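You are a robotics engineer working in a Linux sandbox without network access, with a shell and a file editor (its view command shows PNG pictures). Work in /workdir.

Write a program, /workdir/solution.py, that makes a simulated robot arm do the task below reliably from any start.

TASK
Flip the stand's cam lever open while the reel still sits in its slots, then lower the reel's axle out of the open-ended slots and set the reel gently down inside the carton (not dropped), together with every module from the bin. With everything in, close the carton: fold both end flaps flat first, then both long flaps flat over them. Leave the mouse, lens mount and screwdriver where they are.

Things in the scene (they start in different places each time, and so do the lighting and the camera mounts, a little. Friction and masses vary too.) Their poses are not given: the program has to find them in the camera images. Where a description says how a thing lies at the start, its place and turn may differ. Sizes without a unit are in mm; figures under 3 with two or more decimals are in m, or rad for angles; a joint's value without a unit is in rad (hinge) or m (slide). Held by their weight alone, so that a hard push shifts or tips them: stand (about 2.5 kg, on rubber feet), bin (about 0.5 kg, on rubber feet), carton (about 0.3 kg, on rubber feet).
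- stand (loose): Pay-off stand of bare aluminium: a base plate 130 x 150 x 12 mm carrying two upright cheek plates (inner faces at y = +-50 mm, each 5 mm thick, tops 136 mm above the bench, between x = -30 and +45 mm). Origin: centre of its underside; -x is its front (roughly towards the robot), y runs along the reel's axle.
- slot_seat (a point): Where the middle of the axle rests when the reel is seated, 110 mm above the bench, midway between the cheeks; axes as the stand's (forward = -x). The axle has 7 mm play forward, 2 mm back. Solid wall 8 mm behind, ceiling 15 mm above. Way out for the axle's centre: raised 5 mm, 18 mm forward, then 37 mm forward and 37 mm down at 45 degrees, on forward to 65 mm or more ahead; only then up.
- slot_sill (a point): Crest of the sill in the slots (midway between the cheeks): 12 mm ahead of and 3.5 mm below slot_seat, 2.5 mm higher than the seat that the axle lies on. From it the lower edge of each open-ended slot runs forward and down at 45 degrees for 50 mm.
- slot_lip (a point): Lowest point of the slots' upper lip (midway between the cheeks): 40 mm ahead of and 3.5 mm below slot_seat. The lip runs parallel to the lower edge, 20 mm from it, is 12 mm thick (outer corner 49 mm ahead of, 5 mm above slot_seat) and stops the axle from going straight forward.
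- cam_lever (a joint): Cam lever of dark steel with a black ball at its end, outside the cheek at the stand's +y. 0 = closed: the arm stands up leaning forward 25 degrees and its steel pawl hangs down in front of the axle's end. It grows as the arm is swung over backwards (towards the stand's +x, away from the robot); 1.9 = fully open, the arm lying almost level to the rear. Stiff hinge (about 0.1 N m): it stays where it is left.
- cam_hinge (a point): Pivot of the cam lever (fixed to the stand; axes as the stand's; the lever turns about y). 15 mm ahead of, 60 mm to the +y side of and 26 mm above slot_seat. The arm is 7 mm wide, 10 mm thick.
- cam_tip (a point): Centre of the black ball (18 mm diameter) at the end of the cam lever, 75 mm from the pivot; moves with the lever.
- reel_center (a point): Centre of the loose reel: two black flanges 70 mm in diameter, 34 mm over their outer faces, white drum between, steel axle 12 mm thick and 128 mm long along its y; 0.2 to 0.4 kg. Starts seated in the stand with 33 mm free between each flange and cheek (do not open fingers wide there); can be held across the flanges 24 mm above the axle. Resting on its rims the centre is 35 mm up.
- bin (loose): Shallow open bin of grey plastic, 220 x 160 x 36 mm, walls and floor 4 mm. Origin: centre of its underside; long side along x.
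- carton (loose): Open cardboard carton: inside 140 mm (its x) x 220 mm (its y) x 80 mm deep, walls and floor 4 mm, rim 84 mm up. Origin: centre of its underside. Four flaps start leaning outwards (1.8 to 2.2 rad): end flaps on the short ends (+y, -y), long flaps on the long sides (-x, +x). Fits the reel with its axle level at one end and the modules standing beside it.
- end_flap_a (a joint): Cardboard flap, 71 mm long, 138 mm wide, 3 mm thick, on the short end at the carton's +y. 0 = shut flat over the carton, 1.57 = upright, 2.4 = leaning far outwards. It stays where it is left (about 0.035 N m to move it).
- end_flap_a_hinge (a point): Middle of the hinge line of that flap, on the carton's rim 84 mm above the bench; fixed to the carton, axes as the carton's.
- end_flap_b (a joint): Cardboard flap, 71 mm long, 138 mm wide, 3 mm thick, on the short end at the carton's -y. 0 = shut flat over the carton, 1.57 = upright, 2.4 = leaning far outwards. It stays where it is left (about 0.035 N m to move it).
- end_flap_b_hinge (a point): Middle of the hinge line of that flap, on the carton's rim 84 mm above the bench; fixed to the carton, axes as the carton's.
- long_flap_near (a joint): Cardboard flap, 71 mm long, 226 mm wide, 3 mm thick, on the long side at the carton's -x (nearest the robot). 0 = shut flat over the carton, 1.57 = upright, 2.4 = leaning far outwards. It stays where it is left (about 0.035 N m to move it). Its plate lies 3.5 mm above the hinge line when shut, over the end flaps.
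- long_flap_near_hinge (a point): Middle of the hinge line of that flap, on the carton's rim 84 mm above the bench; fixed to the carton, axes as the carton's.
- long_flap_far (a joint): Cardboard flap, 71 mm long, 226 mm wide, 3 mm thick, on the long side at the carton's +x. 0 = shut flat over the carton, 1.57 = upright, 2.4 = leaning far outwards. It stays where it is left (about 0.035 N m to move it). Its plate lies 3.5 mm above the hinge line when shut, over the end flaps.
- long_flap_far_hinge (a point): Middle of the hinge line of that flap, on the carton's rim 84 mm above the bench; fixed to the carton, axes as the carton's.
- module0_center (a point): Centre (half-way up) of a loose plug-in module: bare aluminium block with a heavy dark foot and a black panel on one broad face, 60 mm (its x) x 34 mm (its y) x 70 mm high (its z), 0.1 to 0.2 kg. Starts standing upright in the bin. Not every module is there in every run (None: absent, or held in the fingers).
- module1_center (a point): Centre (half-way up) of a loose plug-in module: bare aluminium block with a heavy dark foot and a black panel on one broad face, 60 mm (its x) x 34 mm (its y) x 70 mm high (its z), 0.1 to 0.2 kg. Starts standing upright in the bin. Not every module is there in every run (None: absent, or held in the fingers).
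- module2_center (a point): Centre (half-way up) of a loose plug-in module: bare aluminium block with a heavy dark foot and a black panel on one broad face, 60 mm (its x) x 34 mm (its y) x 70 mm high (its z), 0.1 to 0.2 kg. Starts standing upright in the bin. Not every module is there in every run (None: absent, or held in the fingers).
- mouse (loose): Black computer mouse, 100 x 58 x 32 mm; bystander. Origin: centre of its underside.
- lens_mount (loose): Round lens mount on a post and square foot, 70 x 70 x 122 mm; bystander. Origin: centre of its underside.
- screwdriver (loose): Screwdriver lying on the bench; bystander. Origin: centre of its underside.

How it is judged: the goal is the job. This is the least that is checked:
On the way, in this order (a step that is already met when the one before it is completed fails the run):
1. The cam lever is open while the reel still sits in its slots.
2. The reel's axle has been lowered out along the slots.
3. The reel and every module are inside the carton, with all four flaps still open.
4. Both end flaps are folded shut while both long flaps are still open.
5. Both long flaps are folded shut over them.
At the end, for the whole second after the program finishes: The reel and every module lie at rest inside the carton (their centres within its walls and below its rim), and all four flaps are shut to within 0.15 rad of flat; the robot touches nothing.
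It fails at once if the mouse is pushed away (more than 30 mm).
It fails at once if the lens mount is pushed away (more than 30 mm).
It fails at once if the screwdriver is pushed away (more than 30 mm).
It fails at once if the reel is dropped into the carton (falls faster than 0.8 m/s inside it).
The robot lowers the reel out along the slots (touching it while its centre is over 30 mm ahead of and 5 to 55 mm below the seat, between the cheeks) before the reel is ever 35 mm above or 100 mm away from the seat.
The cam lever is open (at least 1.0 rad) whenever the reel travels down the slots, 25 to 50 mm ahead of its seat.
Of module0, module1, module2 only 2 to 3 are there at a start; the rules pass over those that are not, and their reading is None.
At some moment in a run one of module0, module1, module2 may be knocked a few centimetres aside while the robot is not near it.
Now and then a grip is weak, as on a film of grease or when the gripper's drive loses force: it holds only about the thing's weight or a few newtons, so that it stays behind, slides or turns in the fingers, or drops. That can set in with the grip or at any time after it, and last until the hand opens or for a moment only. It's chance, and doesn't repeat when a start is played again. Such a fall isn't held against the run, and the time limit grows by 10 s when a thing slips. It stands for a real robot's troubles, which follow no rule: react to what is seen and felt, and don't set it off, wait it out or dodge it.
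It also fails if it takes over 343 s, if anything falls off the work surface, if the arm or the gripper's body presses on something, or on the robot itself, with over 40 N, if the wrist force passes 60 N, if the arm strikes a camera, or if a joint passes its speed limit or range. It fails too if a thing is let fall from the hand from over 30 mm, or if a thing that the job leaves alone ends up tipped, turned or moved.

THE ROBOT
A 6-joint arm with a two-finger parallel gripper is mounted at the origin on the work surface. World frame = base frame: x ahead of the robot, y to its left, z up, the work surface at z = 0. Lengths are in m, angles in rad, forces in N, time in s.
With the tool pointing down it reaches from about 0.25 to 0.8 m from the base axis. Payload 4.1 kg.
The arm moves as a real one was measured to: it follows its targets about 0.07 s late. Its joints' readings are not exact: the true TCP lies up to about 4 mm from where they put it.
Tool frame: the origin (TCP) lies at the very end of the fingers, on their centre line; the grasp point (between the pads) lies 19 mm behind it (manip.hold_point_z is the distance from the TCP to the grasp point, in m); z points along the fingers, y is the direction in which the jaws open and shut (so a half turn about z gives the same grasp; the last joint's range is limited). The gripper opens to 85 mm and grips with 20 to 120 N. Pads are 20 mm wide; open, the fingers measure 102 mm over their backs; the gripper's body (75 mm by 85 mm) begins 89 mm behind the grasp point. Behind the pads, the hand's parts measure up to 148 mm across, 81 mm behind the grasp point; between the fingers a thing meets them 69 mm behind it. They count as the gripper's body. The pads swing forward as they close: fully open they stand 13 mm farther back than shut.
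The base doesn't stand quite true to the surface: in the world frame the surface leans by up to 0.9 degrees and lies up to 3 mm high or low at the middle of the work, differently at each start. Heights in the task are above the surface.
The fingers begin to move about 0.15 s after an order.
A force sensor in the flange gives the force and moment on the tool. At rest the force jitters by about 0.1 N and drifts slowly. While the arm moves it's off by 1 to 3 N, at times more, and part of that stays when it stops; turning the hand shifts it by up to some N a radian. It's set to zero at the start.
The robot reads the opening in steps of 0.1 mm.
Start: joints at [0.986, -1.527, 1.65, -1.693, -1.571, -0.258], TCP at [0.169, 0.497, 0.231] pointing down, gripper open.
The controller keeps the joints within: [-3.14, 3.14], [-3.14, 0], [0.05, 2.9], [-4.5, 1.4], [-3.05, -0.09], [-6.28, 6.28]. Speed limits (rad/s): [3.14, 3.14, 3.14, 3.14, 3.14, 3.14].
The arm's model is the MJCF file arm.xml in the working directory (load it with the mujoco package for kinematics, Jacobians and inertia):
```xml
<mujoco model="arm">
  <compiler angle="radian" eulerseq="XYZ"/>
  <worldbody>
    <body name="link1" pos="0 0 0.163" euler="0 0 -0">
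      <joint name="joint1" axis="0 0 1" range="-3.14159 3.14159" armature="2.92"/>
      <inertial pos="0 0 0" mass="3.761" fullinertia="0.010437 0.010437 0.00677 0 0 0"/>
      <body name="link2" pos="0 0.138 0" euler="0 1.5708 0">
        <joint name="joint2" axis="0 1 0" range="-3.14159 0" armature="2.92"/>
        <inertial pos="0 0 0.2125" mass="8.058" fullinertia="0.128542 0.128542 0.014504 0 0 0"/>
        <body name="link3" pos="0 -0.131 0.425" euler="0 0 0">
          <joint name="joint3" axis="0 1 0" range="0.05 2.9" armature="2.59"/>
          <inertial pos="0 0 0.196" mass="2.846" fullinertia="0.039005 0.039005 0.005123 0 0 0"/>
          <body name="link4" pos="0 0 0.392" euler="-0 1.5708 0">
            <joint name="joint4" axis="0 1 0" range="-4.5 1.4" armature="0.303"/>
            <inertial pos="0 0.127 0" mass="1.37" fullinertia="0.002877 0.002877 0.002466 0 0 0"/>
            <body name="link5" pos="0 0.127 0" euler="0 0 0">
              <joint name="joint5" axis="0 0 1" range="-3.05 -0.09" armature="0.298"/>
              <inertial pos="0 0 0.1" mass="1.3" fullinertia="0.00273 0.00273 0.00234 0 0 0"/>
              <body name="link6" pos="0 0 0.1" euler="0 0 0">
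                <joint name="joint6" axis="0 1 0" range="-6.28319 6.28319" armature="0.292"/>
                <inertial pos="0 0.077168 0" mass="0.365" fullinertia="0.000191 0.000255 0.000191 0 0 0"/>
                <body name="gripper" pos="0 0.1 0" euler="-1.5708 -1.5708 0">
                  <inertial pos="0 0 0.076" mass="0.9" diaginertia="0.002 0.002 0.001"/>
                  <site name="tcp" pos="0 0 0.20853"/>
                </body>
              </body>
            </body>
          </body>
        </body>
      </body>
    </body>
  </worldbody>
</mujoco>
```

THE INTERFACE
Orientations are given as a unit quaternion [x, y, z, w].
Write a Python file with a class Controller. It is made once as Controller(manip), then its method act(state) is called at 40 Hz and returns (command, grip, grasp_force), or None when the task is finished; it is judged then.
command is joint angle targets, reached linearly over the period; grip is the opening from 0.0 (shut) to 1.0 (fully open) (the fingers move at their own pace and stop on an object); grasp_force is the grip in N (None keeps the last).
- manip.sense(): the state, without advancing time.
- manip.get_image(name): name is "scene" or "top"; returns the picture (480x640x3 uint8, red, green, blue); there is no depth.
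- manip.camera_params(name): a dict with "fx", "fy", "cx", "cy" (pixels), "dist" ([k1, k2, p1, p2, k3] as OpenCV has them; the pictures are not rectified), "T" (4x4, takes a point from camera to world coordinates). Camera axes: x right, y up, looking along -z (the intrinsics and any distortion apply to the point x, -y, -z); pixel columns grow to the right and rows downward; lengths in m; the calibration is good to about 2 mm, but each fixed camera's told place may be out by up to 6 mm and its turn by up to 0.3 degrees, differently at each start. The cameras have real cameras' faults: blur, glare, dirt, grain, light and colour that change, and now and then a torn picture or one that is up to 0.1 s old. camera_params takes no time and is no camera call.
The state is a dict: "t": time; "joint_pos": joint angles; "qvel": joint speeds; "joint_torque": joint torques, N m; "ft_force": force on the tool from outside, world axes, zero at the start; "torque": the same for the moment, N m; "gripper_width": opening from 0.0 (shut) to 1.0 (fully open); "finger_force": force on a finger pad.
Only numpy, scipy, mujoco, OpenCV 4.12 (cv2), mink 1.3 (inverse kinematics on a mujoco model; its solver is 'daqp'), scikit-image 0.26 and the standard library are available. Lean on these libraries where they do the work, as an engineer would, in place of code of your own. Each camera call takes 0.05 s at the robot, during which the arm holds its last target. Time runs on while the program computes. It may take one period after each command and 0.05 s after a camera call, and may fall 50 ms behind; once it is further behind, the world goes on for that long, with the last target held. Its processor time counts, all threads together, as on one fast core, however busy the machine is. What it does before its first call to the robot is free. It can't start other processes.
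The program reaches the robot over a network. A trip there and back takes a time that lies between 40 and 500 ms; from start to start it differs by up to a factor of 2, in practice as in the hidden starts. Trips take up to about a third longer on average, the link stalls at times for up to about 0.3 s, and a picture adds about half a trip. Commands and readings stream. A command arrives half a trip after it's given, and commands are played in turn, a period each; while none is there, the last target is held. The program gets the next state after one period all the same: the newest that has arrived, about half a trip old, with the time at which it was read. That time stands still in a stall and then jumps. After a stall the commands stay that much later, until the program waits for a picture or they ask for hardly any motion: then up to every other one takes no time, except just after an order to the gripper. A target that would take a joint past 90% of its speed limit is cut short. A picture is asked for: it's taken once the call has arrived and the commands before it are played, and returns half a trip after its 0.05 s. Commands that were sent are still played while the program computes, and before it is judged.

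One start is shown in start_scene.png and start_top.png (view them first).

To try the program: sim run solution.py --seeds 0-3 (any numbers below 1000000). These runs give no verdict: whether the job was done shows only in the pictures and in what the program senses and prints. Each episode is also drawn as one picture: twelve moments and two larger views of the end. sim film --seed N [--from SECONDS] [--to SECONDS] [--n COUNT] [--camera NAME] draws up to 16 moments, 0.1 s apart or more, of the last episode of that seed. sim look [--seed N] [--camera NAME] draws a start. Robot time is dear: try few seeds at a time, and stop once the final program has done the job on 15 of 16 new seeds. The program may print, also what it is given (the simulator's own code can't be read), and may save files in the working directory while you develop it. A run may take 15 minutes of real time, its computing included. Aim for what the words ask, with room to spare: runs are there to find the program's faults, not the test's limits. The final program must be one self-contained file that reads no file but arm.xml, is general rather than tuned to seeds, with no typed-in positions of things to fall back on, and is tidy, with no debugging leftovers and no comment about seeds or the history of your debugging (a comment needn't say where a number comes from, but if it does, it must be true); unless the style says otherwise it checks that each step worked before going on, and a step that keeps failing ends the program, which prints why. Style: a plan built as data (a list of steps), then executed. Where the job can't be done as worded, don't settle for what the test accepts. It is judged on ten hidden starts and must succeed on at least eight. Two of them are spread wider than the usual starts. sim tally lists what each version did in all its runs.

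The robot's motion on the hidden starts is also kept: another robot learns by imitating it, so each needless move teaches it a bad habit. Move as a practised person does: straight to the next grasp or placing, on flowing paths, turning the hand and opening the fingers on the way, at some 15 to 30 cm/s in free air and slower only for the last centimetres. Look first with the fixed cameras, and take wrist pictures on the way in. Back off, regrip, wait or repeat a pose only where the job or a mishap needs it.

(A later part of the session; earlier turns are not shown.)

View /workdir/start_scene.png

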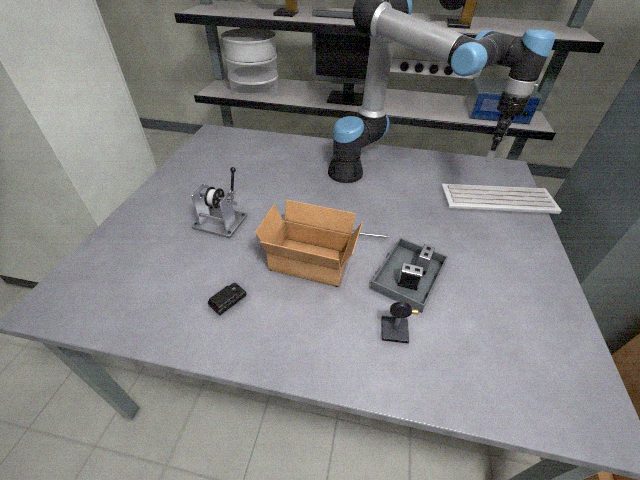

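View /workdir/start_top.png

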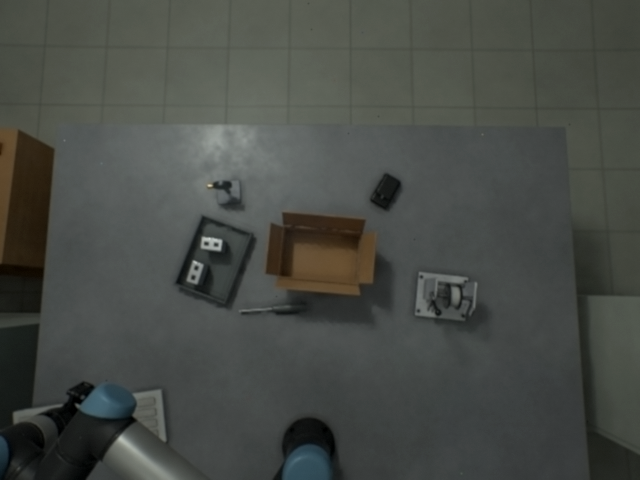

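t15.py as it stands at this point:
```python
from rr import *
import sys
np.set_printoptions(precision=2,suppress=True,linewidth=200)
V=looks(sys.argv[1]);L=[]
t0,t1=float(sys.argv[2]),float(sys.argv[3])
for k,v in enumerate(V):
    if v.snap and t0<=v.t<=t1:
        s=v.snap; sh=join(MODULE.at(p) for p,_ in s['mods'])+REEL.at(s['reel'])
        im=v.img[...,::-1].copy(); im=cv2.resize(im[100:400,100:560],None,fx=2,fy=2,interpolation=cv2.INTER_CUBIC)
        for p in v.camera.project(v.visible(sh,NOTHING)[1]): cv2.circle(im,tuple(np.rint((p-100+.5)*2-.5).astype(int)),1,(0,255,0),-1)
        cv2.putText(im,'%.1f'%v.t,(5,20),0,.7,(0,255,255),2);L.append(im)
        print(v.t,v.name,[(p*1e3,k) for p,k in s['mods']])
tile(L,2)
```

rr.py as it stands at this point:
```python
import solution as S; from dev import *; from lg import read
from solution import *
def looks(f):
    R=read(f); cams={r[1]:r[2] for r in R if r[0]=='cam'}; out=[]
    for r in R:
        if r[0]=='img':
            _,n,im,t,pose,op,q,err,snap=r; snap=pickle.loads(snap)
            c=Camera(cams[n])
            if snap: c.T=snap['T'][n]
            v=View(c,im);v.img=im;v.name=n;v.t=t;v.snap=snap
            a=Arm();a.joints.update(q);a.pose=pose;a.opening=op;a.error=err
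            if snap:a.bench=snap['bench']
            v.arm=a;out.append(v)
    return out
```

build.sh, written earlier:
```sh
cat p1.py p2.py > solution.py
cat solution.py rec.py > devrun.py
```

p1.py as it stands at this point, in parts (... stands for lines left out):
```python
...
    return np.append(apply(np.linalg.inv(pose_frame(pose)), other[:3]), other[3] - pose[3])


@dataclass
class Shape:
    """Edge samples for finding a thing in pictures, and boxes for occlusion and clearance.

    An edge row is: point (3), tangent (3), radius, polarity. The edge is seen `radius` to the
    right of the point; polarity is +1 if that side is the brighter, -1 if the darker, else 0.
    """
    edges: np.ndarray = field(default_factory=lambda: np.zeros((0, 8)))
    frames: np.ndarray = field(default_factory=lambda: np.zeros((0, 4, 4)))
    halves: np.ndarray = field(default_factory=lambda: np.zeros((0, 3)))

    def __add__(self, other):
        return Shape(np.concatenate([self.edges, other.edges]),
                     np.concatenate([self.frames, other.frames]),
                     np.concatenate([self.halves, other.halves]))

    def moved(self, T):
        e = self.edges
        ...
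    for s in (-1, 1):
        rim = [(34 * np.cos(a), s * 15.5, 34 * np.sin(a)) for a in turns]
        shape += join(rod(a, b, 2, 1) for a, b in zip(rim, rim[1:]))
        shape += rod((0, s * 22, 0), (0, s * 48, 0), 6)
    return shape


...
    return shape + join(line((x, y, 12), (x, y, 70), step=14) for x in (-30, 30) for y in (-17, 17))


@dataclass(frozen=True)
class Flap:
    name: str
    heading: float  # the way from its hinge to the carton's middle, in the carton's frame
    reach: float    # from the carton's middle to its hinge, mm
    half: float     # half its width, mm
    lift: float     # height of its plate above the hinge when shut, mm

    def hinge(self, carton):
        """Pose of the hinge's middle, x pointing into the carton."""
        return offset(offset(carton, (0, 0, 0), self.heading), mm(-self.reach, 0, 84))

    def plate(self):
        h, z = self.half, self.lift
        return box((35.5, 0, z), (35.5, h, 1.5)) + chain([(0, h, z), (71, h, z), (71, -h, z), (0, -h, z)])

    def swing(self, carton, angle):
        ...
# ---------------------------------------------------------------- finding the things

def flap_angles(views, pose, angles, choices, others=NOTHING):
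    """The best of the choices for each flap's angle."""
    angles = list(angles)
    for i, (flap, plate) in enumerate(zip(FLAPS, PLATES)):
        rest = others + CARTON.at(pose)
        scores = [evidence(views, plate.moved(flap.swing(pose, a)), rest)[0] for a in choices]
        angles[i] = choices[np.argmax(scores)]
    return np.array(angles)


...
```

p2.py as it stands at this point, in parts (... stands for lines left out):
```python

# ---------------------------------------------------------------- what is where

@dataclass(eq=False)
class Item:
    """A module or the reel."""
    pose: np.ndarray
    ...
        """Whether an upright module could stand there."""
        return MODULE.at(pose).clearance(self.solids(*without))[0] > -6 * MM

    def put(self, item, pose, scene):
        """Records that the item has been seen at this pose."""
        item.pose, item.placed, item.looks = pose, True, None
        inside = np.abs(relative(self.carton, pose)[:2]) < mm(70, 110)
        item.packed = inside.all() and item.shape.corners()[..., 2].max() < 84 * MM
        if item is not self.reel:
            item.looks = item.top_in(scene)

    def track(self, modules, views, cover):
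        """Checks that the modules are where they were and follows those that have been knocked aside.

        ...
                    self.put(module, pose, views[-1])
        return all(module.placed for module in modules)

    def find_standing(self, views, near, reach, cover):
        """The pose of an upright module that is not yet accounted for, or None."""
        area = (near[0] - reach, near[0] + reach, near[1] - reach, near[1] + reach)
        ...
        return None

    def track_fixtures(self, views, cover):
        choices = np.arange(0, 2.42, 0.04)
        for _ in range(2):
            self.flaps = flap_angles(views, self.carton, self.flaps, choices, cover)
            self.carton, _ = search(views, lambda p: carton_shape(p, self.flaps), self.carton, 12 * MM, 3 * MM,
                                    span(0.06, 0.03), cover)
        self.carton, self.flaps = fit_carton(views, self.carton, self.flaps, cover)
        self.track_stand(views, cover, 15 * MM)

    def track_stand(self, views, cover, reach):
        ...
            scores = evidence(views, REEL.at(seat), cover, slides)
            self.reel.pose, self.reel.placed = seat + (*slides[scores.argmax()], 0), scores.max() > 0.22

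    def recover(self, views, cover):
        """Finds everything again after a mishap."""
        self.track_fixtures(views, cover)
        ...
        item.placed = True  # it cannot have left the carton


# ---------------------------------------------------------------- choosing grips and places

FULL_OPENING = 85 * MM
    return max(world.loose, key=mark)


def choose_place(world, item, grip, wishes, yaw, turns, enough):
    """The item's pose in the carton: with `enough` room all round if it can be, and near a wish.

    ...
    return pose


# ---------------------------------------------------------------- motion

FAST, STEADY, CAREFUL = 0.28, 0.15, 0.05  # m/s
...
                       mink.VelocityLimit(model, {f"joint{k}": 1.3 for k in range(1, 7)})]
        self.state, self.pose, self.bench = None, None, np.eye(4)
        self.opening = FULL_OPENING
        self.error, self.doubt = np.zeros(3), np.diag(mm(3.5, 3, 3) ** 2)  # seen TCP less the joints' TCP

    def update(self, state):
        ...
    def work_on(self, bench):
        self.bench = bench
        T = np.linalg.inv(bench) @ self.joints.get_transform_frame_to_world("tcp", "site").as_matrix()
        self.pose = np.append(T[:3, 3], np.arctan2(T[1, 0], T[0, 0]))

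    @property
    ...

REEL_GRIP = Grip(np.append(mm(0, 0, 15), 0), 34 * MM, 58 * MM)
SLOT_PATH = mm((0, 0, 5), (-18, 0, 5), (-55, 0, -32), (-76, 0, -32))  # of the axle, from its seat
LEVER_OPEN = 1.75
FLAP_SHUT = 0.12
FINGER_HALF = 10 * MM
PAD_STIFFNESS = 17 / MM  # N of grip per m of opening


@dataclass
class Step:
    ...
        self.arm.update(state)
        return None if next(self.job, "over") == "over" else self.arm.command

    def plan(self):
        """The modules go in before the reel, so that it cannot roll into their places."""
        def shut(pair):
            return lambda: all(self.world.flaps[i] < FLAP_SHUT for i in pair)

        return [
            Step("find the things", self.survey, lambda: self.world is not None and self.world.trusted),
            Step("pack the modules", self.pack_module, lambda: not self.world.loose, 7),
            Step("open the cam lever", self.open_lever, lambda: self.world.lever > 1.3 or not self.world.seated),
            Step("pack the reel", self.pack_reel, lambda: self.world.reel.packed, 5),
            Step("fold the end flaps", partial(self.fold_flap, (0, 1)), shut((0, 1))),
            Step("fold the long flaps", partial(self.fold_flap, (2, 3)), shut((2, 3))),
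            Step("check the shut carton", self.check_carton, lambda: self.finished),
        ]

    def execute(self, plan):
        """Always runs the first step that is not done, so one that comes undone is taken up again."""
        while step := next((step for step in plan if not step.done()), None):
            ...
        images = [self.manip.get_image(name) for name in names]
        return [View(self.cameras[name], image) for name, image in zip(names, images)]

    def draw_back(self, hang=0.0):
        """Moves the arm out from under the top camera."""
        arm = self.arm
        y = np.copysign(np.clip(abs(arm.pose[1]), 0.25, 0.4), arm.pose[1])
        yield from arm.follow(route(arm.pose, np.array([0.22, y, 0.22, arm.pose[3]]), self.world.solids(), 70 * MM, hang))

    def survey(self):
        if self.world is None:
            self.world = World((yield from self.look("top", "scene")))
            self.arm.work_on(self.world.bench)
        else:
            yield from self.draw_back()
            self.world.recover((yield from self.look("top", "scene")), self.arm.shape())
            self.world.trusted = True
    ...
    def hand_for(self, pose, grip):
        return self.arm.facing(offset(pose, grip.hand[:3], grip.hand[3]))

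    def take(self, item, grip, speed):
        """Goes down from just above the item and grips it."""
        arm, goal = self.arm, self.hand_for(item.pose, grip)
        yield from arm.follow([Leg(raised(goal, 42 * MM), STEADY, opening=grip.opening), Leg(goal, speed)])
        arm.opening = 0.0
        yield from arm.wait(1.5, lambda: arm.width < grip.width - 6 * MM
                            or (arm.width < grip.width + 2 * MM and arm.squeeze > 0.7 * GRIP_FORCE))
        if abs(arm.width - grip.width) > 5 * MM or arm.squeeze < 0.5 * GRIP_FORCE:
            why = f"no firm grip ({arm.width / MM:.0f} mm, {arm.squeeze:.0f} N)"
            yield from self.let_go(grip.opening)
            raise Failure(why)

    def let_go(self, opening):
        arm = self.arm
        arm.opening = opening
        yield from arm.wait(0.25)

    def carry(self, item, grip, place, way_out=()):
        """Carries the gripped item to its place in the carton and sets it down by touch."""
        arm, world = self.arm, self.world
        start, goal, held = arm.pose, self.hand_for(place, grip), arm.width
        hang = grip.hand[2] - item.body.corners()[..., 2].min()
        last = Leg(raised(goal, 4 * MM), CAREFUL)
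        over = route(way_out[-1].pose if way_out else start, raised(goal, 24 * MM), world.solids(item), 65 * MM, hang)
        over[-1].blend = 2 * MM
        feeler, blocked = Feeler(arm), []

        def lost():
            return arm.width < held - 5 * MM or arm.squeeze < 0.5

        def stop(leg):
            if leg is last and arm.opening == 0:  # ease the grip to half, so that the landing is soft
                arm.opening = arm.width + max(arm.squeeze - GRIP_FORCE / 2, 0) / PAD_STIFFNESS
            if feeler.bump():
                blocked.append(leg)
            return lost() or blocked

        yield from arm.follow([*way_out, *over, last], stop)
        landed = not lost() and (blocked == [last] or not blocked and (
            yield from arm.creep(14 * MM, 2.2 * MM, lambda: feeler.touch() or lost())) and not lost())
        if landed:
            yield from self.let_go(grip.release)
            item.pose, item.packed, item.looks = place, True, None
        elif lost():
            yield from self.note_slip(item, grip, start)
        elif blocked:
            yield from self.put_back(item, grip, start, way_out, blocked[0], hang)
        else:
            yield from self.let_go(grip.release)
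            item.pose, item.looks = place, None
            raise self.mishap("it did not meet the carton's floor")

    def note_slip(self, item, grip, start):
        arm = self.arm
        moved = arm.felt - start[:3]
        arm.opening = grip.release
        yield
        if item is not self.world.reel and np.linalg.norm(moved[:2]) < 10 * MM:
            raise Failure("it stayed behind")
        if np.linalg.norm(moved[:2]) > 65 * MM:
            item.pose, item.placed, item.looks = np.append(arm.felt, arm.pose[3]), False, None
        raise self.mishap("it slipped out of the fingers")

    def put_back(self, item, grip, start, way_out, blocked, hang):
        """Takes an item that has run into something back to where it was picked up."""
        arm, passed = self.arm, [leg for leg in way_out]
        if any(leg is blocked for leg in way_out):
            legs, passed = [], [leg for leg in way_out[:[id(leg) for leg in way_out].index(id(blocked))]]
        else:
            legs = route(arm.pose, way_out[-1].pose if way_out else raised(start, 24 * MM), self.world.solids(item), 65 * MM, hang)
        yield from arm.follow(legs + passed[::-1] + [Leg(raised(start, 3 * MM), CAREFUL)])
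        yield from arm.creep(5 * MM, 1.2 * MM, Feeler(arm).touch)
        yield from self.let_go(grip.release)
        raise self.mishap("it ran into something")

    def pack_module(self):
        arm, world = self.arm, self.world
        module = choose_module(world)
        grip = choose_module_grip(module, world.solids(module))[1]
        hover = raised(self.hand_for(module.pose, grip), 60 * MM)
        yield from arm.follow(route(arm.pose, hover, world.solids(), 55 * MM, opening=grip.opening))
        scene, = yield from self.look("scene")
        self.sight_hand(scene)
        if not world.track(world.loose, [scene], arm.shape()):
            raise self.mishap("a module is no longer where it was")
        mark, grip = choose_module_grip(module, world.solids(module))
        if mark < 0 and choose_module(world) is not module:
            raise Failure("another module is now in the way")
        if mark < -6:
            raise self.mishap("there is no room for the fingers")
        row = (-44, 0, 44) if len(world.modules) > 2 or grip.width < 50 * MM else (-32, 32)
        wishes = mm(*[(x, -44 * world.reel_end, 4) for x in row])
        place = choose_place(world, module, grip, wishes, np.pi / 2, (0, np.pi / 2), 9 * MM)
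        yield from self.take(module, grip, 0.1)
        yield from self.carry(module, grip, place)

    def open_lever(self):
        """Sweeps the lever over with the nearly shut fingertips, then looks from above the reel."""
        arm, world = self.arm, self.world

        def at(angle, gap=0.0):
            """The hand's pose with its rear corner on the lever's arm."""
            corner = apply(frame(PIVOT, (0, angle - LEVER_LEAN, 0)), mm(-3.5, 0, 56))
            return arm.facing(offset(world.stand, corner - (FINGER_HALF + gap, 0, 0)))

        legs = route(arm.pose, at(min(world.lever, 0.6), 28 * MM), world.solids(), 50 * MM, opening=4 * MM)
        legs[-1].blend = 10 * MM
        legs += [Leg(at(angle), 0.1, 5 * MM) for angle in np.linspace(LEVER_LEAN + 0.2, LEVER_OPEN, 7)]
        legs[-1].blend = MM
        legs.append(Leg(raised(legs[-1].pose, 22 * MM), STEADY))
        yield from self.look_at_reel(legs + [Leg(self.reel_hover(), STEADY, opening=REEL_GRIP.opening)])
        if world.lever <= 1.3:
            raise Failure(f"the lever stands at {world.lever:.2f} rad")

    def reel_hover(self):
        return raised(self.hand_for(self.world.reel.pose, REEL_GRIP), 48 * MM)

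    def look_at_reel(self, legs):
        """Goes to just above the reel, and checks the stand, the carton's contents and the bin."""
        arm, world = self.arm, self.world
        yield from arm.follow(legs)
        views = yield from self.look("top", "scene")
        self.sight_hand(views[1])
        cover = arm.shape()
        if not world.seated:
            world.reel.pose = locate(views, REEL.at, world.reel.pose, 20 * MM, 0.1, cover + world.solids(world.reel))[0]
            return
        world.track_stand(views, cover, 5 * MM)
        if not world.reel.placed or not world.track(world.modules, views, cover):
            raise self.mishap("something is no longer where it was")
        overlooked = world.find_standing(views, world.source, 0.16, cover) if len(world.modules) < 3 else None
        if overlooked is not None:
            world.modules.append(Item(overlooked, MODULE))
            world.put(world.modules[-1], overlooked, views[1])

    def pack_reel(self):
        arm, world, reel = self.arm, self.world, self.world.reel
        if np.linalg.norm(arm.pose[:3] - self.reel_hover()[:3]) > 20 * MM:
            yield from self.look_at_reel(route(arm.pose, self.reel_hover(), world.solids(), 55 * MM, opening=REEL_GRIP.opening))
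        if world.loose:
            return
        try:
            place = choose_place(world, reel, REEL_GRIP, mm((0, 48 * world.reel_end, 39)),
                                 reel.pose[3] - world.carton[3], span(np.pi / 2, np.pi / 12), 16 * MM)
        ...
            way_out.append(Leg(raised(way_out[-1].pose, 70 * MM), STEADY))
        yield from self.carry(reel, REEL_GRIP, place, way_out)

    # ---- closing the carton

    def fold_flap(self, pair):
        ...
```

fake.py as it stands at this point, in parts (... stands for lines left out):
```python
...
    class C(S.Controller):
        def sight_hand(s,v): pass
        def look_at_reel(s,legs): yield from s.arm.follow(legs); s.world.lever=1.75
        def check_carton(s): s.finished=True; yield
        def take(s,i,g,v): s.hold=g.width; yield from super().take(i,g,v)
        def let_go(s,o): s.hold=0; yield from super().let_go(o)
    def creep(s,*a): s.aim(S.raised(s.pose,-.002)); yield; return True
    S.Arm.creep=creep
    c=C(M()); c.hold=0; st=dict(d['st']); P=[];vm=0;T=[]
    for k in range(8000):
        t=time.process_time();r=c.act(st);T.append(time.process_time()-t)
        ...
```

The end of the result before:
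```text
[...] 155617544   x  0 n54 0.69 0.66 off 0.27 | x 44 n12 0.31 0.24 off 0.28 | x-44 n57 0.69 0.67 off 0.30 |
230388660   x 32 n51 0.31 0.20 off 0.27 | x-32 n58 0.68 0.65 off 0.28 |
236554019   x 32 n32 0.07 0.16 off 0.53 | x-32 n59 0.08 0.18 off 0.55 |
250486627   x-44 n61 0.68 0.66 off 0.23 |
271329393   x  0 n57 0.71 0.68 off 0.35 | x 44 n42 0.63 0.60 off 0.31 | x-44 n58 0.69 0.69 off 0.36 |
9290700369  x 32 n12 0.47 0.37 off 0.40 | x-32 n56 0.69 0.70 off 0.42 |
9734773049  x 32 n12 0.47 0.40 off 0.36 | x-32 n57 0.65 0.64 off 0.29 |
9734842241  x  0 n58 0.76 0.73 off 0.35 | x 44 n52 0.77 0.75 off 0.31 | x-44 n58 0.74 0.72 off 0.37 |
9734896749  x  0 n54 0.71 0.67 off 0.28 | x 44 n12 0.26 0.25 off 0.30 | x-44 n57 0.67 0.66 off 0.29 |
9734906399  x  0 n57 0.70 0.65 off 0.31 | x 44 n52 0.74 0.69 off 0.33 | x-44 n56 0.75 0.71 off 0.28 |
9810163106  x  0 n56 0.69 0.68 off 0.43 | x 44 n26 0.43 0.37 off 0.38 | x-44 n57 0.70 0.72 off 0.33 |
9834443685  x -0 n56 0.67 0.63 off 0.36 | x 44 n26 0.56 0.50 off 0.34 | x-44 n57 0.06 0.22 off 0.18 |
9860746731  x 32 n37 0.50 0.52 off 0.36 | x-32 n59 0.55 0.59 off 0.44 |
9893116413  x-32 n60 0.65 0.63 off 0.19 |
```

```bash
cd /workdir; python t15.py 236554019 13 25 >/dev/null; python -c "
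import cv2;cv2.imwrite('pics/a.png',cv2.imread('pics/z.png'))"; python t15.py 155581937 20 32 > /dev/null;  python -c "
import cv2,numpy as np
a,b=cv2.imread('pics/a.png'),cv2.imread('pics/z.png')
f=lambda i:np.hstack([i[100:500,200:720],i[100:500,1120:1640],i[700:1100,200:720]])
cv2.imwrite('pics/z.png',np.vstack([f(a),f(b)]))"
```

View /workdir/pics/z.png

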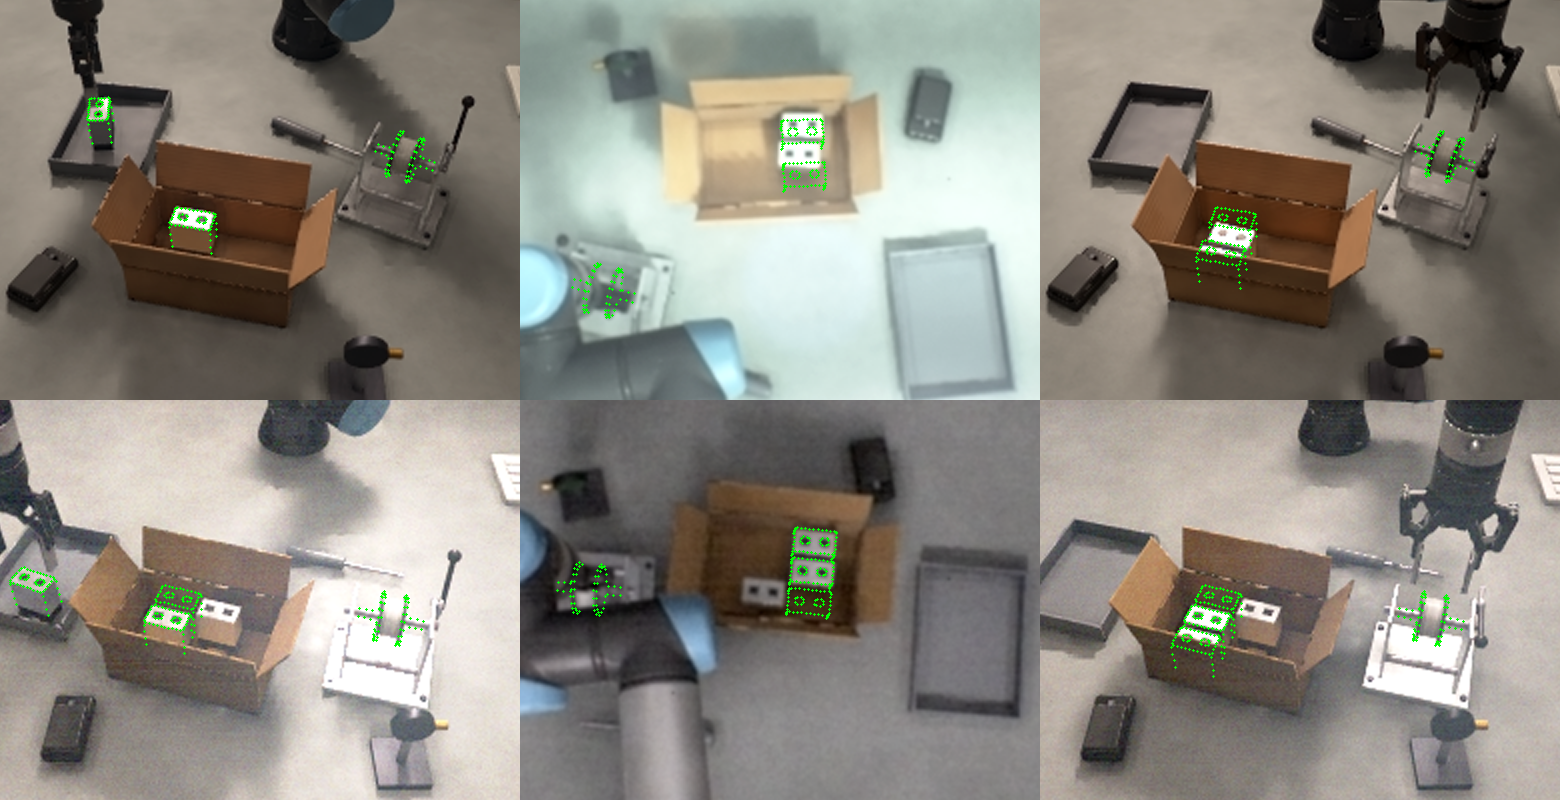

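```bash
cd /workdir; cat > t18.py <<'E'
from rr import *
np.set_printoptions(precision=1,suppress=True,linewidth=250)
L=[]
for f in '9734896749 9734842241 9734773049 9734906399 9810163106 9834443685'.split():
    V=[v for v in looks(f) if v.name=='top' and v.snap and v.snap['reel'][2]<.05]
    for v in V[:2]:
        s=v.snap;p,sc=locate([v],REEL.at,s['reel'],.04,.4)
        print(f,v.t,(p-s['reel'])*[1e3,1e3,1e3,57],sc,s['bench'][2,:2]*57.3)
        L.append(draw(S,v,REEL.at(s['reel']),s['carton']+[0,0,.06,0],r=65,k=3,txt='%s %.0f'%(f,v.t)))
tile(L,4)
E
python t18.py
```

View /workdir/pics/z.png

```text
9734896749 48.175 [ 22.3 -39.4   0.  -12.9] 0.1550311632747655 [0.1 0.4]
9734896749 56.525 [ 21.5 -39.5   0.  -12.1] 0.15543446415958248 [0.1 0.4]
9734842241 47.625 [28.5 22.5  0.  -3.7] 0.10002338638905983 [0.  0.1]
9734842241 55.925 [ 20.9  22.4   0.  -12.4] 0.09133570500373127 [0.  0.1]
9734773049 38.3083 [-25.2 -13.7   0.  -11.1] 0.13269032844229445 [0.1 0.7]
9734773049 42.5167 [ 26.1  20.    0.  -24.2] 0.1455933254414136 [0.1 0.7]
9734906399 50.4917 [ 16.7 -17.9   0.   -2.5] 0.15472925504146395 [-0.1  0.1]
9810163106 45.4667 [-20.8  41.6   0.    7.9] 0.1836490701364948 [-0.1  0.6]
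9834443685 46.0833 [-24.4 -38.9   0.  -13.6] 0.17585407492752633 [-0. -0.]
9834443685 53.5 [-30.5 -40.1   0.  -20.3] 0.19567929396607062 [-0. -0.]
```

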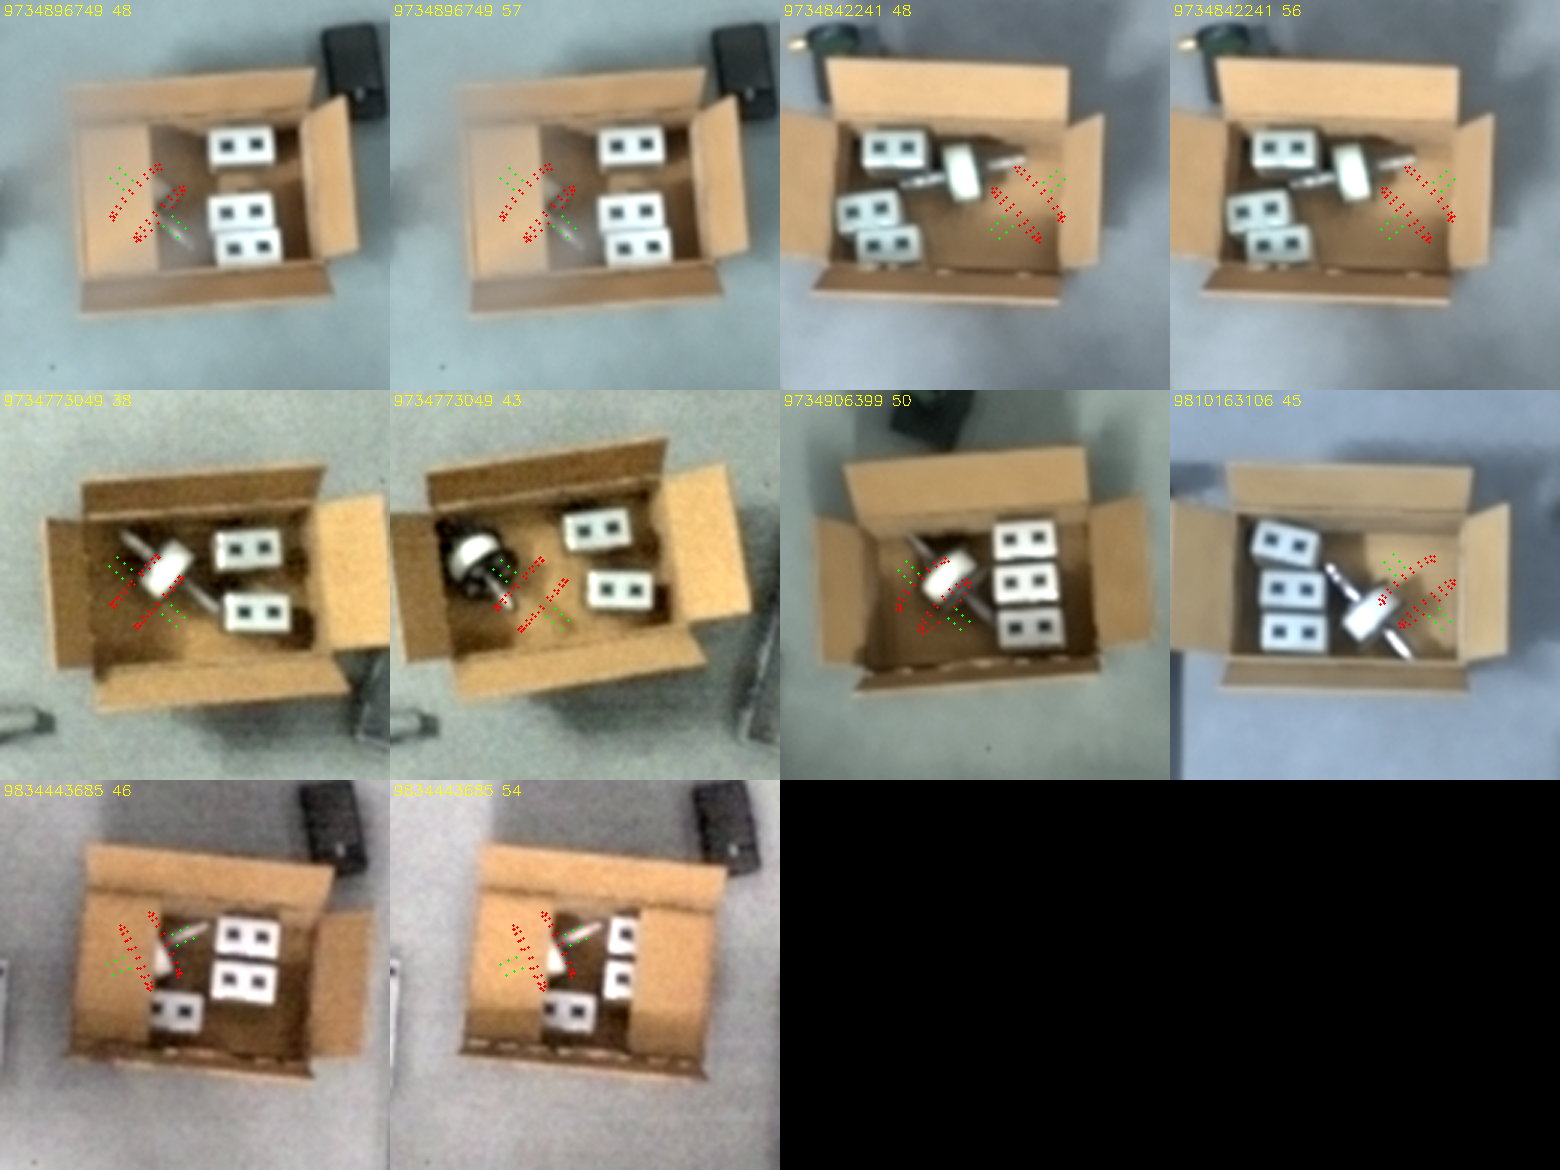

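```bash
cd /workdir; python - <<'E'
s=open('p1.py').read()
s=s.replace("        shape += rod((0, s * 22, 0), (0, s * 48, 0), 6)\n    return shape","        shape += rod((0, s * 22, 0), (0, s * 48, 0), 6, step=7)\n    return shape + rod((0, -12, 0), (0, 12, 0), 30, -1, 4)")
s=s.replace('''    """The best of the choices for each flap's angle."""
    angles = list(angles)
    for i, (flap, plate) in enumerate(zip(FLAPS, PLATES)):
        rest = others + CARTON.at(pose)
        scores = [evidence(views, plate.moved(flap.swing(pose, a)), rest)[0] for a in choices]
        angles[i] = choices[np.argmax(scores)]
    return np.array(angles)''','''    """The best of the choices for each flap's angle; those near its former angle are favoured."""
    rest, found = others + CARTON.at(pose), []
    for flap, plate, former in zip(FLAPS, PLATES, angles):
        scores = [evidence(views, plate.moved(flap.swing(pose, a)), rest)[0] + 0.08 * (abs(a - former) < 0.35)
                  for a in choices]
        found.append(choices[np.argmax(scores)])
    return np.array(found)''')
open('p1.py','w').write(s)

s=open('p2.py').read()
s=s.replace("@dataclass\nclass Leg","@dataclass(eq=False)\nclass Leg")
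s=s.replace("self.error, self.doubt = np.zeros(3), np.diag(mm(3.5, 3, 3) ** 2)  # seen TCP less the joints' TCP",
 "# The TCP as the cameras see it less where the joints put it, and the covariance of that.\n        self.error, self.doubt = mm(-3.5, 0, -2.2), np.diag(mm(3, 3, 2.6) ** 2)")
s=s.replace("self.pose = np.append(T[:3, 3], np.arctan2","self.pose = np.append(T[:3, 3] + self.error, np.arctan2")

# world
a=s.index("    def track(self, modules");b=s.index("    def find_standing(")
s=s[:a]+'''    def sight(self, module, views, cover):
        """The module's pose if it is still about where it was, else None. The scene view comes last."""
        if module.looks is not None and np.corrcoef(module.looks, module.top_in(views[-1]))[0, 1] > 0.85:
            return module.pose
        shape, others = module.body.at(module.pose), cover + self.solids(module)
        if module.packed and max(len(view.visible(shape, others)[0]) for view in views) < len(shape.edges) / 2:
            return module.pose
        pose, _ = locate(views, module.body.at, module.pose, 5 * MM, 0.05, others)
        seen = max(evidence([view], module.body.at(pose), others)[0] for view in views)
        return pose if seen > (SURE - 0.05 if module.body is MODULE else 0.3) else None

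    def track(self, modules, views, cover):
        """Follows the modules, should they have been knocked aside; returns whether all were found."""
        for module, pose in [(module, self.sight(module, views, cover)) for module in modules]:
            module.placed = pose is not None
            if module.placed and pose is not module.pose:
                self.put(module, pose, views[-1])
        for module in modules:
            if not module.placed:
                self.find_upright_again(module, views, 0.12, cover)
        return all(module.placed for module in modules)

    def find_upright_again(self, module, views, reach, cover):
        pose = self.find_standing(views, module.pose, reach, cover)
        if pose is not None:
            module.body = MODULE
            self.put(module, pose, views[-1])

'''+s[b:]
s=s.replace('''        choices = np.arange(0, 2.42, 0.04)
''','''        choices, shut = np.arange(0, 2.42, 0.04), self.flaps == 0
''').replace('''        self.carton, self.flaps = fit_carton(views, self.carton, self.flaps, cover)
''','''        self.carton, angles = fit_carton(views, self.carton, self.flaps, cover)
        self.flaps = np.where(shut, 0, np.maximum(angles, FLAP_SHUT))  # shut is what has been felt to be
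''')
a=s.index("    def recover(");b=s.index("# ---------------------------------------------------------------- choosing grips")
s=s[:a]+'''    def recover(self, views, cover, held=None):
        """Finds everything again after a mishap, but for the item that is held."""
        self.track_fixtures(views, cover)
        if not self.loose and self.flaps.min() < 1:
            return
        reel = self.reel
        if reel.packed:
            pose, score = locate(views, REEL.at, reel.pose, 40 * MM, 0.5, cover + self.fixtures())
            reel.pose = pose if score > 0.2 else reel.pose
        self.track([module for module in self.modules if module.placed], views, cover)
        for item in (*self.modules, reel):
            if not item.placed and item is not held:
                self.find_lost(item, views, cover)

    def find_lost(self, item, views, cover):
        if item is self.reel:
            name, reaches, bodies = "reel", (0.25, 0.55), [(REEL, 37 * MM)]
        else:
            self.find_upright_again(item, views, 0.25, cover)
            name, reaches, bodies = "module", (0.16, 0.32), [(body, 2 * MM) for body in TOPPLED]
            if np.all(np.abs(relative(self.carton, item.pose)[:2]) < mm(120, 160)):
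                bodies += [(body, 74 * MM) for body in (MODULE, *TOPPLED[:2])]
        if not item.placed and self.bin is NOTHING:
            pose, _ = search(self.first_views, BIN.at, self.source * (1, 1, 0, 0), 0.08, 5 * MM, span(1.5, 0.075))
            self.bin = BIN.at(locate(self.first_views, BIN.at, pose, 5 * MM, 0.05)[0])
        for reach in reaches:
            if not item.placed:
                body, pose, score = find_fallen(views, self.first_views, bodies, item.pose, reach, self.solids(), cover)
                if score > 0.2:
                    item.body = body
                    self.put(item, pose, views[-1])
        if not item.placed and not item.packed:
            raise Failure(f"the {name} is nowhere to be seen")
        item.placed = True  # if packed, it cannot have left the carton

    def row(self):
        """The modules' places in the carton's frame: side by side, those in view of the scene camera first."""
        return mm(*[(x, -44 * self.reel_end, 4) for x in (-44, 0, 44)])


'''+s[b:]
s=s.replace("FLAP_SHUT = 0.12\n","").replace("@dataclass(eq=False)\nclass Item","FLAP_SHUT = 0.12\n\n\n@dataclass(eq=False)\nclass Item")

a=s.index("def choose_place(");b=s.index("# ---------------------------------------------------------------- motion")
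s=s[:a]+'''def choose_place(world, item, grip):
    """The item's pose in the carton, with room for it and for the hand, or None if there is none."""
    others = world.solids(item)
    if item is world.reel:  # aslant across its end, which leaves more play than square across
        wishes, enough = mm((0, 48 * world.reel_end, 39)), 16 * MM
        yaw, turns = item.pose[3] - world.carton[3], span(np.pi / 2, np.pi / 12)
        others += join(MODULE.at(offset(world.carton, point, np.pi / 2)) for point in world.row())
    else:
        wishes, enough, yaw, turns = world.row(), 9 * MM, np.pi / 2, (0, np.pi / 2)
    spots = np.array([(x, y, 0) for x in span(52, 4) for y in span(92, 4)]) * MM
    shifts = spots @ pose_frame(world.carton)[:3, :3].T
    detour = (np.linalg.norm((spots[:, None] - wishes)[..., :2], axis=2) + 12 * MM * np.arange(len(wishes))).min(1)
    load, options = item.body + hand_at(grip.hand, grip.release), []
    for turn in turns:
        pose = offset(world.carton, (0, 0, wishes[0][2]), yaw + turn)
        room = load.at(pose).clearance(others, shifts)
        marks = np.minimum(room, enough) - 0.1 * detour - 2 * MM * abs(turn) - (room < 4 * MM)
        best = marks.argmax()
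        options.append((marks[best], room[best], pose + (*shifts[best], 0)))
    _, room, pose = max(options, key=lambda option: option[0])
    return pose if room >= 4 * MM else None


'''+s[b:]

s=s.replace('''@dataclass
class Step:''','''@dataclass
class Load:
    """An item in the hand: where it was taken, the legs that lead clear of there, the width read."""
    item: Item
    grip: Grip
    start: np.ndarray
    width: float
    way_out: list = field(default_factory=list)

    @property
    def hang(self):
        return self.grip.hand[2] - self.item.body.corners()[..., 2].min()


@dataclass
class Step:''')
a=s.index("    def plan(self):");b=s.index("    def execute(")
s=s[:a]+'''    def plan(self):
        def shut(pair):
            return lambda: all(self.world.flaps[i] < FLAP_SHUT for i in pair)

        return [
            Step("find the things", self.survey, lambda: self.world is not None and self.world.trusted),
            Step("open the cam lever", self.open_lever, lambda: self.world.lever > 1.3 or not self.world.seated),
            Step("pack the reel", self.pack_reel, lambda: self.world.reel.packed, 5),
            Step("pack the modules", self.pack_module, lambda: not self.world.loose, 8),
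            Step("fold the end flaps", partial(self.fold_flap, (0, 1)), shut((0, 1))),
            Step("fold the long flaps", partial(self.fold_flap, (2, 3)), shut((2, 3))),
            Step("lift the hand clear", self.lift_clear, lambda: self.finished),
        ]

'''+s[b:]
a=s.index("    def draw_back(");b=s.index("    def survey(")
s=s[:a]+'''    def way_back(self, hang=0.0):
        """Legs that take the arm out from under the top camera."""
        pose = self.arm.pose
        y = np.copysign(np.clip(abs(pose[1]), 0.25, 0.4), pose[1])
        return route(pose, np.array([0.22, y, 0.22, pose[3]]), self.world.solids(), 70 * MM, hang)

'''+s[b:]
s=s.replace("yield from self.draw_back()","yield from self.arm.follow(self.way_back())")

a=s.index("    def take(self");b=s.index("    def open_lever(")
s=s[:a]+'''    def take(self, item, grip, speed):
        """Goes down from just above the item and grips it; returns the load."""
        arm, goal = self.arm, self.hand_for(item.pose, grip)
        yield from arm.follow([Leg(raised(goal, 42 * MM), STEADY, opening=grip.opening), Leg(goal, speed)])
        arm.opening = 0.0
        yield from arm.wait(1.5, lambda: arm.width < grip.width - 6 * MM
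                            or (arm.width < grip.width + 2 * MM and arm.squeeze > 0.7 * GRIP_FORCE))
        if abs(arm.width - grip.width) > 5 * MM or arm.squeeze < 0.5 * GRIP_FORCE:
            why = f"no firm grip ({arm.width / MM:.0f} mm, {arm.squeeze:.0f} N)"
            missed = abs(arm.width - grip.width) > 5 * MM
            yield from self.let_go(grip.opening)
            raise self.mishap(why) if missed else Failure(why)
        item.placed = False
        return Load(item, grip, arm.pose, arm.width)

    def let_go(self, opening):
        self.arm.opening = opening
        yield from self.arm.wait(0.25)

    def slipped(self, load):
        return self.arm.width < load.width - 5 * MM or self.arm.squeeze < 0.5

    def check_hold(self, load):
        """Fails if the load has left the fingers, noting where to look for it."""
        arm, item = self.arm, load.item
        if not self.slipped(load):
            return
        arm.opening = load.grip.release
        carried = np.linalg.norm((arm.felt - load.start[:3])[:2])
        item.placed = carried < 65 * MM
        if carried < 10 * MM and item is not self.world.reel:
            raise Failure("it stayed behind")
        if not item.placed:
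            item.pose, item.looks = np.append(arm.felt, arm.pose[3]), None
        raise self.mishap("it slipped out of the fingers")

    def haul(self, load, legs, landing=None):
        """Follows the legs with the load; on the landing leg the grip is eased to soften the touch."""
        arm, feeler, bumps = self.arm, Feeler(self.arm), []

        def stop(leg):
            if leg is landing and arm.opening == 0:
                arm.opening = arm.width + max(arm.squeeze - GRIP_FORCE / 2, 0) / PAD_STIFFNESS
            if feeler.bump():
                bumps.append(leg)
            return self.slipped(load) or bumps

        yield from arm.follow(legs, stop)
        self.check_hold(load)
        if bumps and bumps[0] is not landing:
            yield from self.put_back(load, bumps[0])
            raise self.mishap("it ran into something")
        return feeler, bool(bumps)

    def put_back(self, load, bumped=None):
        """Returns the load to where it was taken from."""
        arm, out = self.arm, load.way_out
        if bumped in out:
            legs = out[:out.index(bumped)][::-1]
        else:
            clear = out[-1].pose if out else raised(load.start, 24 * MM)
            legs = route(arm.pose, clear, self.world.solids(), 65 * MM, load.hang) + out[::-1]
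        yield from arm.follow([Leg(leg.pose, leg.speed, 2 * MM if leg in out else leg.blend) for leg in legs]
                              + [Leg(raised(load.start, 4 * MM), CAREFUL)])
        yield from arm.creep(45 * MM, 1.3 * MM, Feeler(arm).touch)
        yield from self.let_go(load.grip.release)
        load.item.placed = True

    def way_in(self, load, start, place):
        """Legs that end with the load a little above its place in the carton."""
        above = raised(self.hand_for(place, load.grip), 24 * MM)
        return route(start, above, self.world.solids(), 65 * MM, load.hang)

    def set_down(self, load, legs, place):
        """Follows the legs into the carton, lowers the load until it is felt to rest, and lets go."""
        item, landing = load.item, Leg(raised(legs[-1].pose, -20 * MM), CAREFUL)
        legs[-1].blend = 2 * MM
        feeler, landed = yield from self.haul(load, legs + [landing], landing)
        if not landed:
            landed = yield from self.arm.creep(14 * MM, 2.2 * MM, lambda: feeler.touch() or self.slipped(load))
        self.check_hold(load)
        yield from self.let_go(load.grip.release)
        item.pose, item.placed, item.packed, item.looks = place, True, True, None
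        if not landed:
            raise self.mishap("it did not meet the carton's floor")

    def no_room(self):
        """A failure for want of room; has the packed module that is most astray packed again."""
        world = self.world
        packed = [module for module in world.modules if module.packed]
        if packed:
            max(packed, key=lambda m: np.linalg.norm(world.row() - relative(world.carton, m.pose)[:3], axis=1).min()
                ).packed = False
        return Failure("there is no room for it in the carton")

    def pack_module(self):
        arm, world = self.arm, self.world
        module = choose_module(world)
        grip = choose_module_grip(module, world.solids(module))[1]
        hover = raised(self.hand_for(module.pose, grip), 60 * MM)
        yield from arm.follow(route(arm.pose, hover, world.solids(), 55 * MM, opening=grip.opening))
        scene, = yield from self.look("scene")
        self.sight_hand(scene)
        if not world.in_carton(module.pose) and not world.track(world.loose, [scene], arm.shape()):
            raise self.mishap("a module is no longer where it was")
        mark, grip = choose_module_grip(module, world.solids(module))
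        if mark < 0 and choose_module(world) is not module:
            raise Failure("another module is now in the way")
        if mark < -6:
            raise self.mishap("there is no room for the fingers")
        place = choose_place(world, module, grip)
        if place is None:
            raise self.no_room()
        load = yield from self.take(module, grip, 0.1)
        if any(other.packed for other in world.modules) and not world.in_carton(module.pose):
            place = yield from self.check_place(load, place)
        yield from self.set_down(load, self.way_in(load, arm.pose, place), place)

    def check_place(self, load, place):
        """Carries the load to just short of its place and looks whether the packed modules have moved.

        Returns the place, or another one if they have.
        """
        arm, world = self.arm, self.world
        *legs, top, _ = self.way_in(load, arm.pose, place)
        back = (load.start - top.pose) * (1, 1, 0, 0)
        legs = [leg for leg in legs if np.linalg.norm((leg.pose - top.pose)[:2]) > 80 * MM]
        yield from self.haul(load, legs + [Leg(top.pose + back / np.linalg.norm(back) * 60 * MM)])
        views = yield from self.look("scene")
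        cover = arm.shape() + load.item.body.at(offset(arm.pose, (0, 0, -load.hang), -load.grip.hand[3]))
        if all(world.sight(module, views, cover) is not None for module in world.modules if module.packed):
            return place
        print(f"{arm.state['t']:.1f} s: a module has moved in the carton")
        yield from self.haul(load, self.way_back(load.hang))
        world.recover((yield from self.look("top", "scene")), arm.shape(), load.item)
        place = choose_place(world, load.item, load.grip)
        if place is None:
            yield from self.put_back(load)
            raise self.no_room()
        return place

'''+s[b:]
s=s.replace('''        inside = np.abs(relative(self.carton, pose)[:2]) < mm(70, 110)
        item.packed = inside.all() and''','''        item.packed = self.in_carton(pose) and''')
s=s.replace("    def put(self, item",'''    def in_carton(self, pose):
        return np.all(np.abs(relative(self.carton, pose)[:2]) < mm(70, 110))

    def put(self, item''')
s=s.replace('"""Goes to just above the reel, and checks the stand, the carton\'s contents and the bin."""','"""Goes to just above the reel, checks the stand, and looks for a module that was overlooked."""')
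s=s.replace('''        if not world.reel.placed or not world.track(world.modules, views, cover):
            raise self.mishap("something is no longer where it was")
        overlooked = world.find_standing(views, world.source, 0.16, cover) if len(world.modules) < 3 else None
''','''        if not world.reel.placed:
            raise self.mishap("the reel is not in its seat")
        searching = world.track(world.loose, views, cover) and len(world.modules) < 3
        overlooked = world.find_standing(views, world.source, 0.16, cover) if searching else None
        for module in world.modules:
            module.placed = True  # one that is hidden from here is looked for when its turn comes
''')
a=s.index("        if world.loose:\n            return\n        try:");b=s.index("    # ---- closing the carton")
s=s[:a]+'''        place = choose_place(world, reel, REEL_GRIP)
        if place is None:
            raise self.no_room()
        seated = world.seated
        load = yield from self.take(reel, REEL_GRIP, 0.07)
        if seated:
            turn = pose_frame(world.stand)[:3, :3]
            load.way_out = [Leg(arm.pose + (*turn @ point, 0), CAREFUL, 2 * MM) for point in SLOT_PATH]
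            load.way_out[-1].blend = 8 * MM
            load.way_out.append(Leg(raised(load.way_out[-1].pose, 70 * MM), STEADY))
        start = load.way_out[-1].pose if seated else arm.pose
        yield from self.set_down(load, load.way_out + self.way_in(load, start, place), place)

'''+s[b:]
a=s.index("    def check_carton(")
s=s[:a]+'''    def lift_clear(self):
        arm = self.arm
        yield from arm.follow([Leg(raised(arm.pose, 80 * MM))])
        if not (yield from arm.wait(1.5, lambda: abs(arm.felt[2] - arm.pose[2]) < 10 * MM)):
            raise Failure("the hand did not rise")
        self.finished = True
'''
s=s.replace("LEVER_OPEN = 1.75","LEVER_OPEN = 1.72")
open('p2.py','w').write(s)

f=open('fake.py').read()
f=f.replace("        def check_carton(s): s.finished=True; yield\n","").replace("yield from super().take(i,g,v)","return (yield from super().take(i,g,v))")
f=f.replace("    S.Arm.creep=creep\n","    S.Arm.creep=creep; S.World.sight=lambda s,m,v,c:m.pose\n")
open('fake.py','w').write(f)
r=open('rec.py').read()
open('rec.py','w').write(r)
E
sh build.sh; export OMP_NUM_THREADS=1 OPENBLAS_NUM_THREADS=1; python fake.py 23 10 21 17 7 11 0
```

```text
Done: the carton is packed and shut.
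23 41.475 vmax 1.34 [1.31, 0.33, 0.06, 0.12, 0.06, 0.07, 0.06] [ 44. -44.   4.  90.] [  0. -44.   4.  90.] [-44. -48.   4.  90.] [  0.  48.  39. -56.] 12
Done: the carton is packed and shut.
10 37.425 vmax 1.34 [1.16, 0.2, 0.05, 0.05] [  0. -44.   4.  90.] [-44. -44.   4.  90.] [  0.  48.  39. -60.] 11
Done: the carton is packed and shut.
21 38.6 vmax 1.48 [1.3, 0.24, 0.08, 0.06] [  0. -48.   4.  90.] [-44. -52.   4.  90.] [  0.  44.  39. -54.] 12
Done: the carton is packed and shut.
17 46.625 vmax 0.89 [1.24, 0.24, 0.05, 0.05, 0.04, 0.05, 0.05] [-44. -44.   4.  90.] [ 44. -44.   4.  90.] [  0. -44.   4.  90.] [  0.  48.  39. -49.] 12
Done: the carton is packed and shut.
7 42.575 vmax 1.22 [1.26, 0.27, 0.05, 0.1, 0.05, 0.06] [  0. -44.   4.  90.] [ 44. -44.   4.  90.] [-44. -44.   4.  90.] [  0.  48.  39. -59.] 12
Done: the carton is packed and shut.
11 36.5 vmax 1.16 [1.18, 0.2, 0.1, 0.06] [  0. -44.   4.  90.] [-44. -52.   4.  90.] [  0.  48.  39. -51.] 12
Done: the carton is packed and shut.
0 45.25 vmax 1.21 [1.23, 0.19, 0.05, 0.06, 0.06, 0.06] [44. 44.  4. 90.] [ 0. 44.  4. 90.] [-44.  44.   4.  90.] [  0. -48.  39.  46.] 12
```

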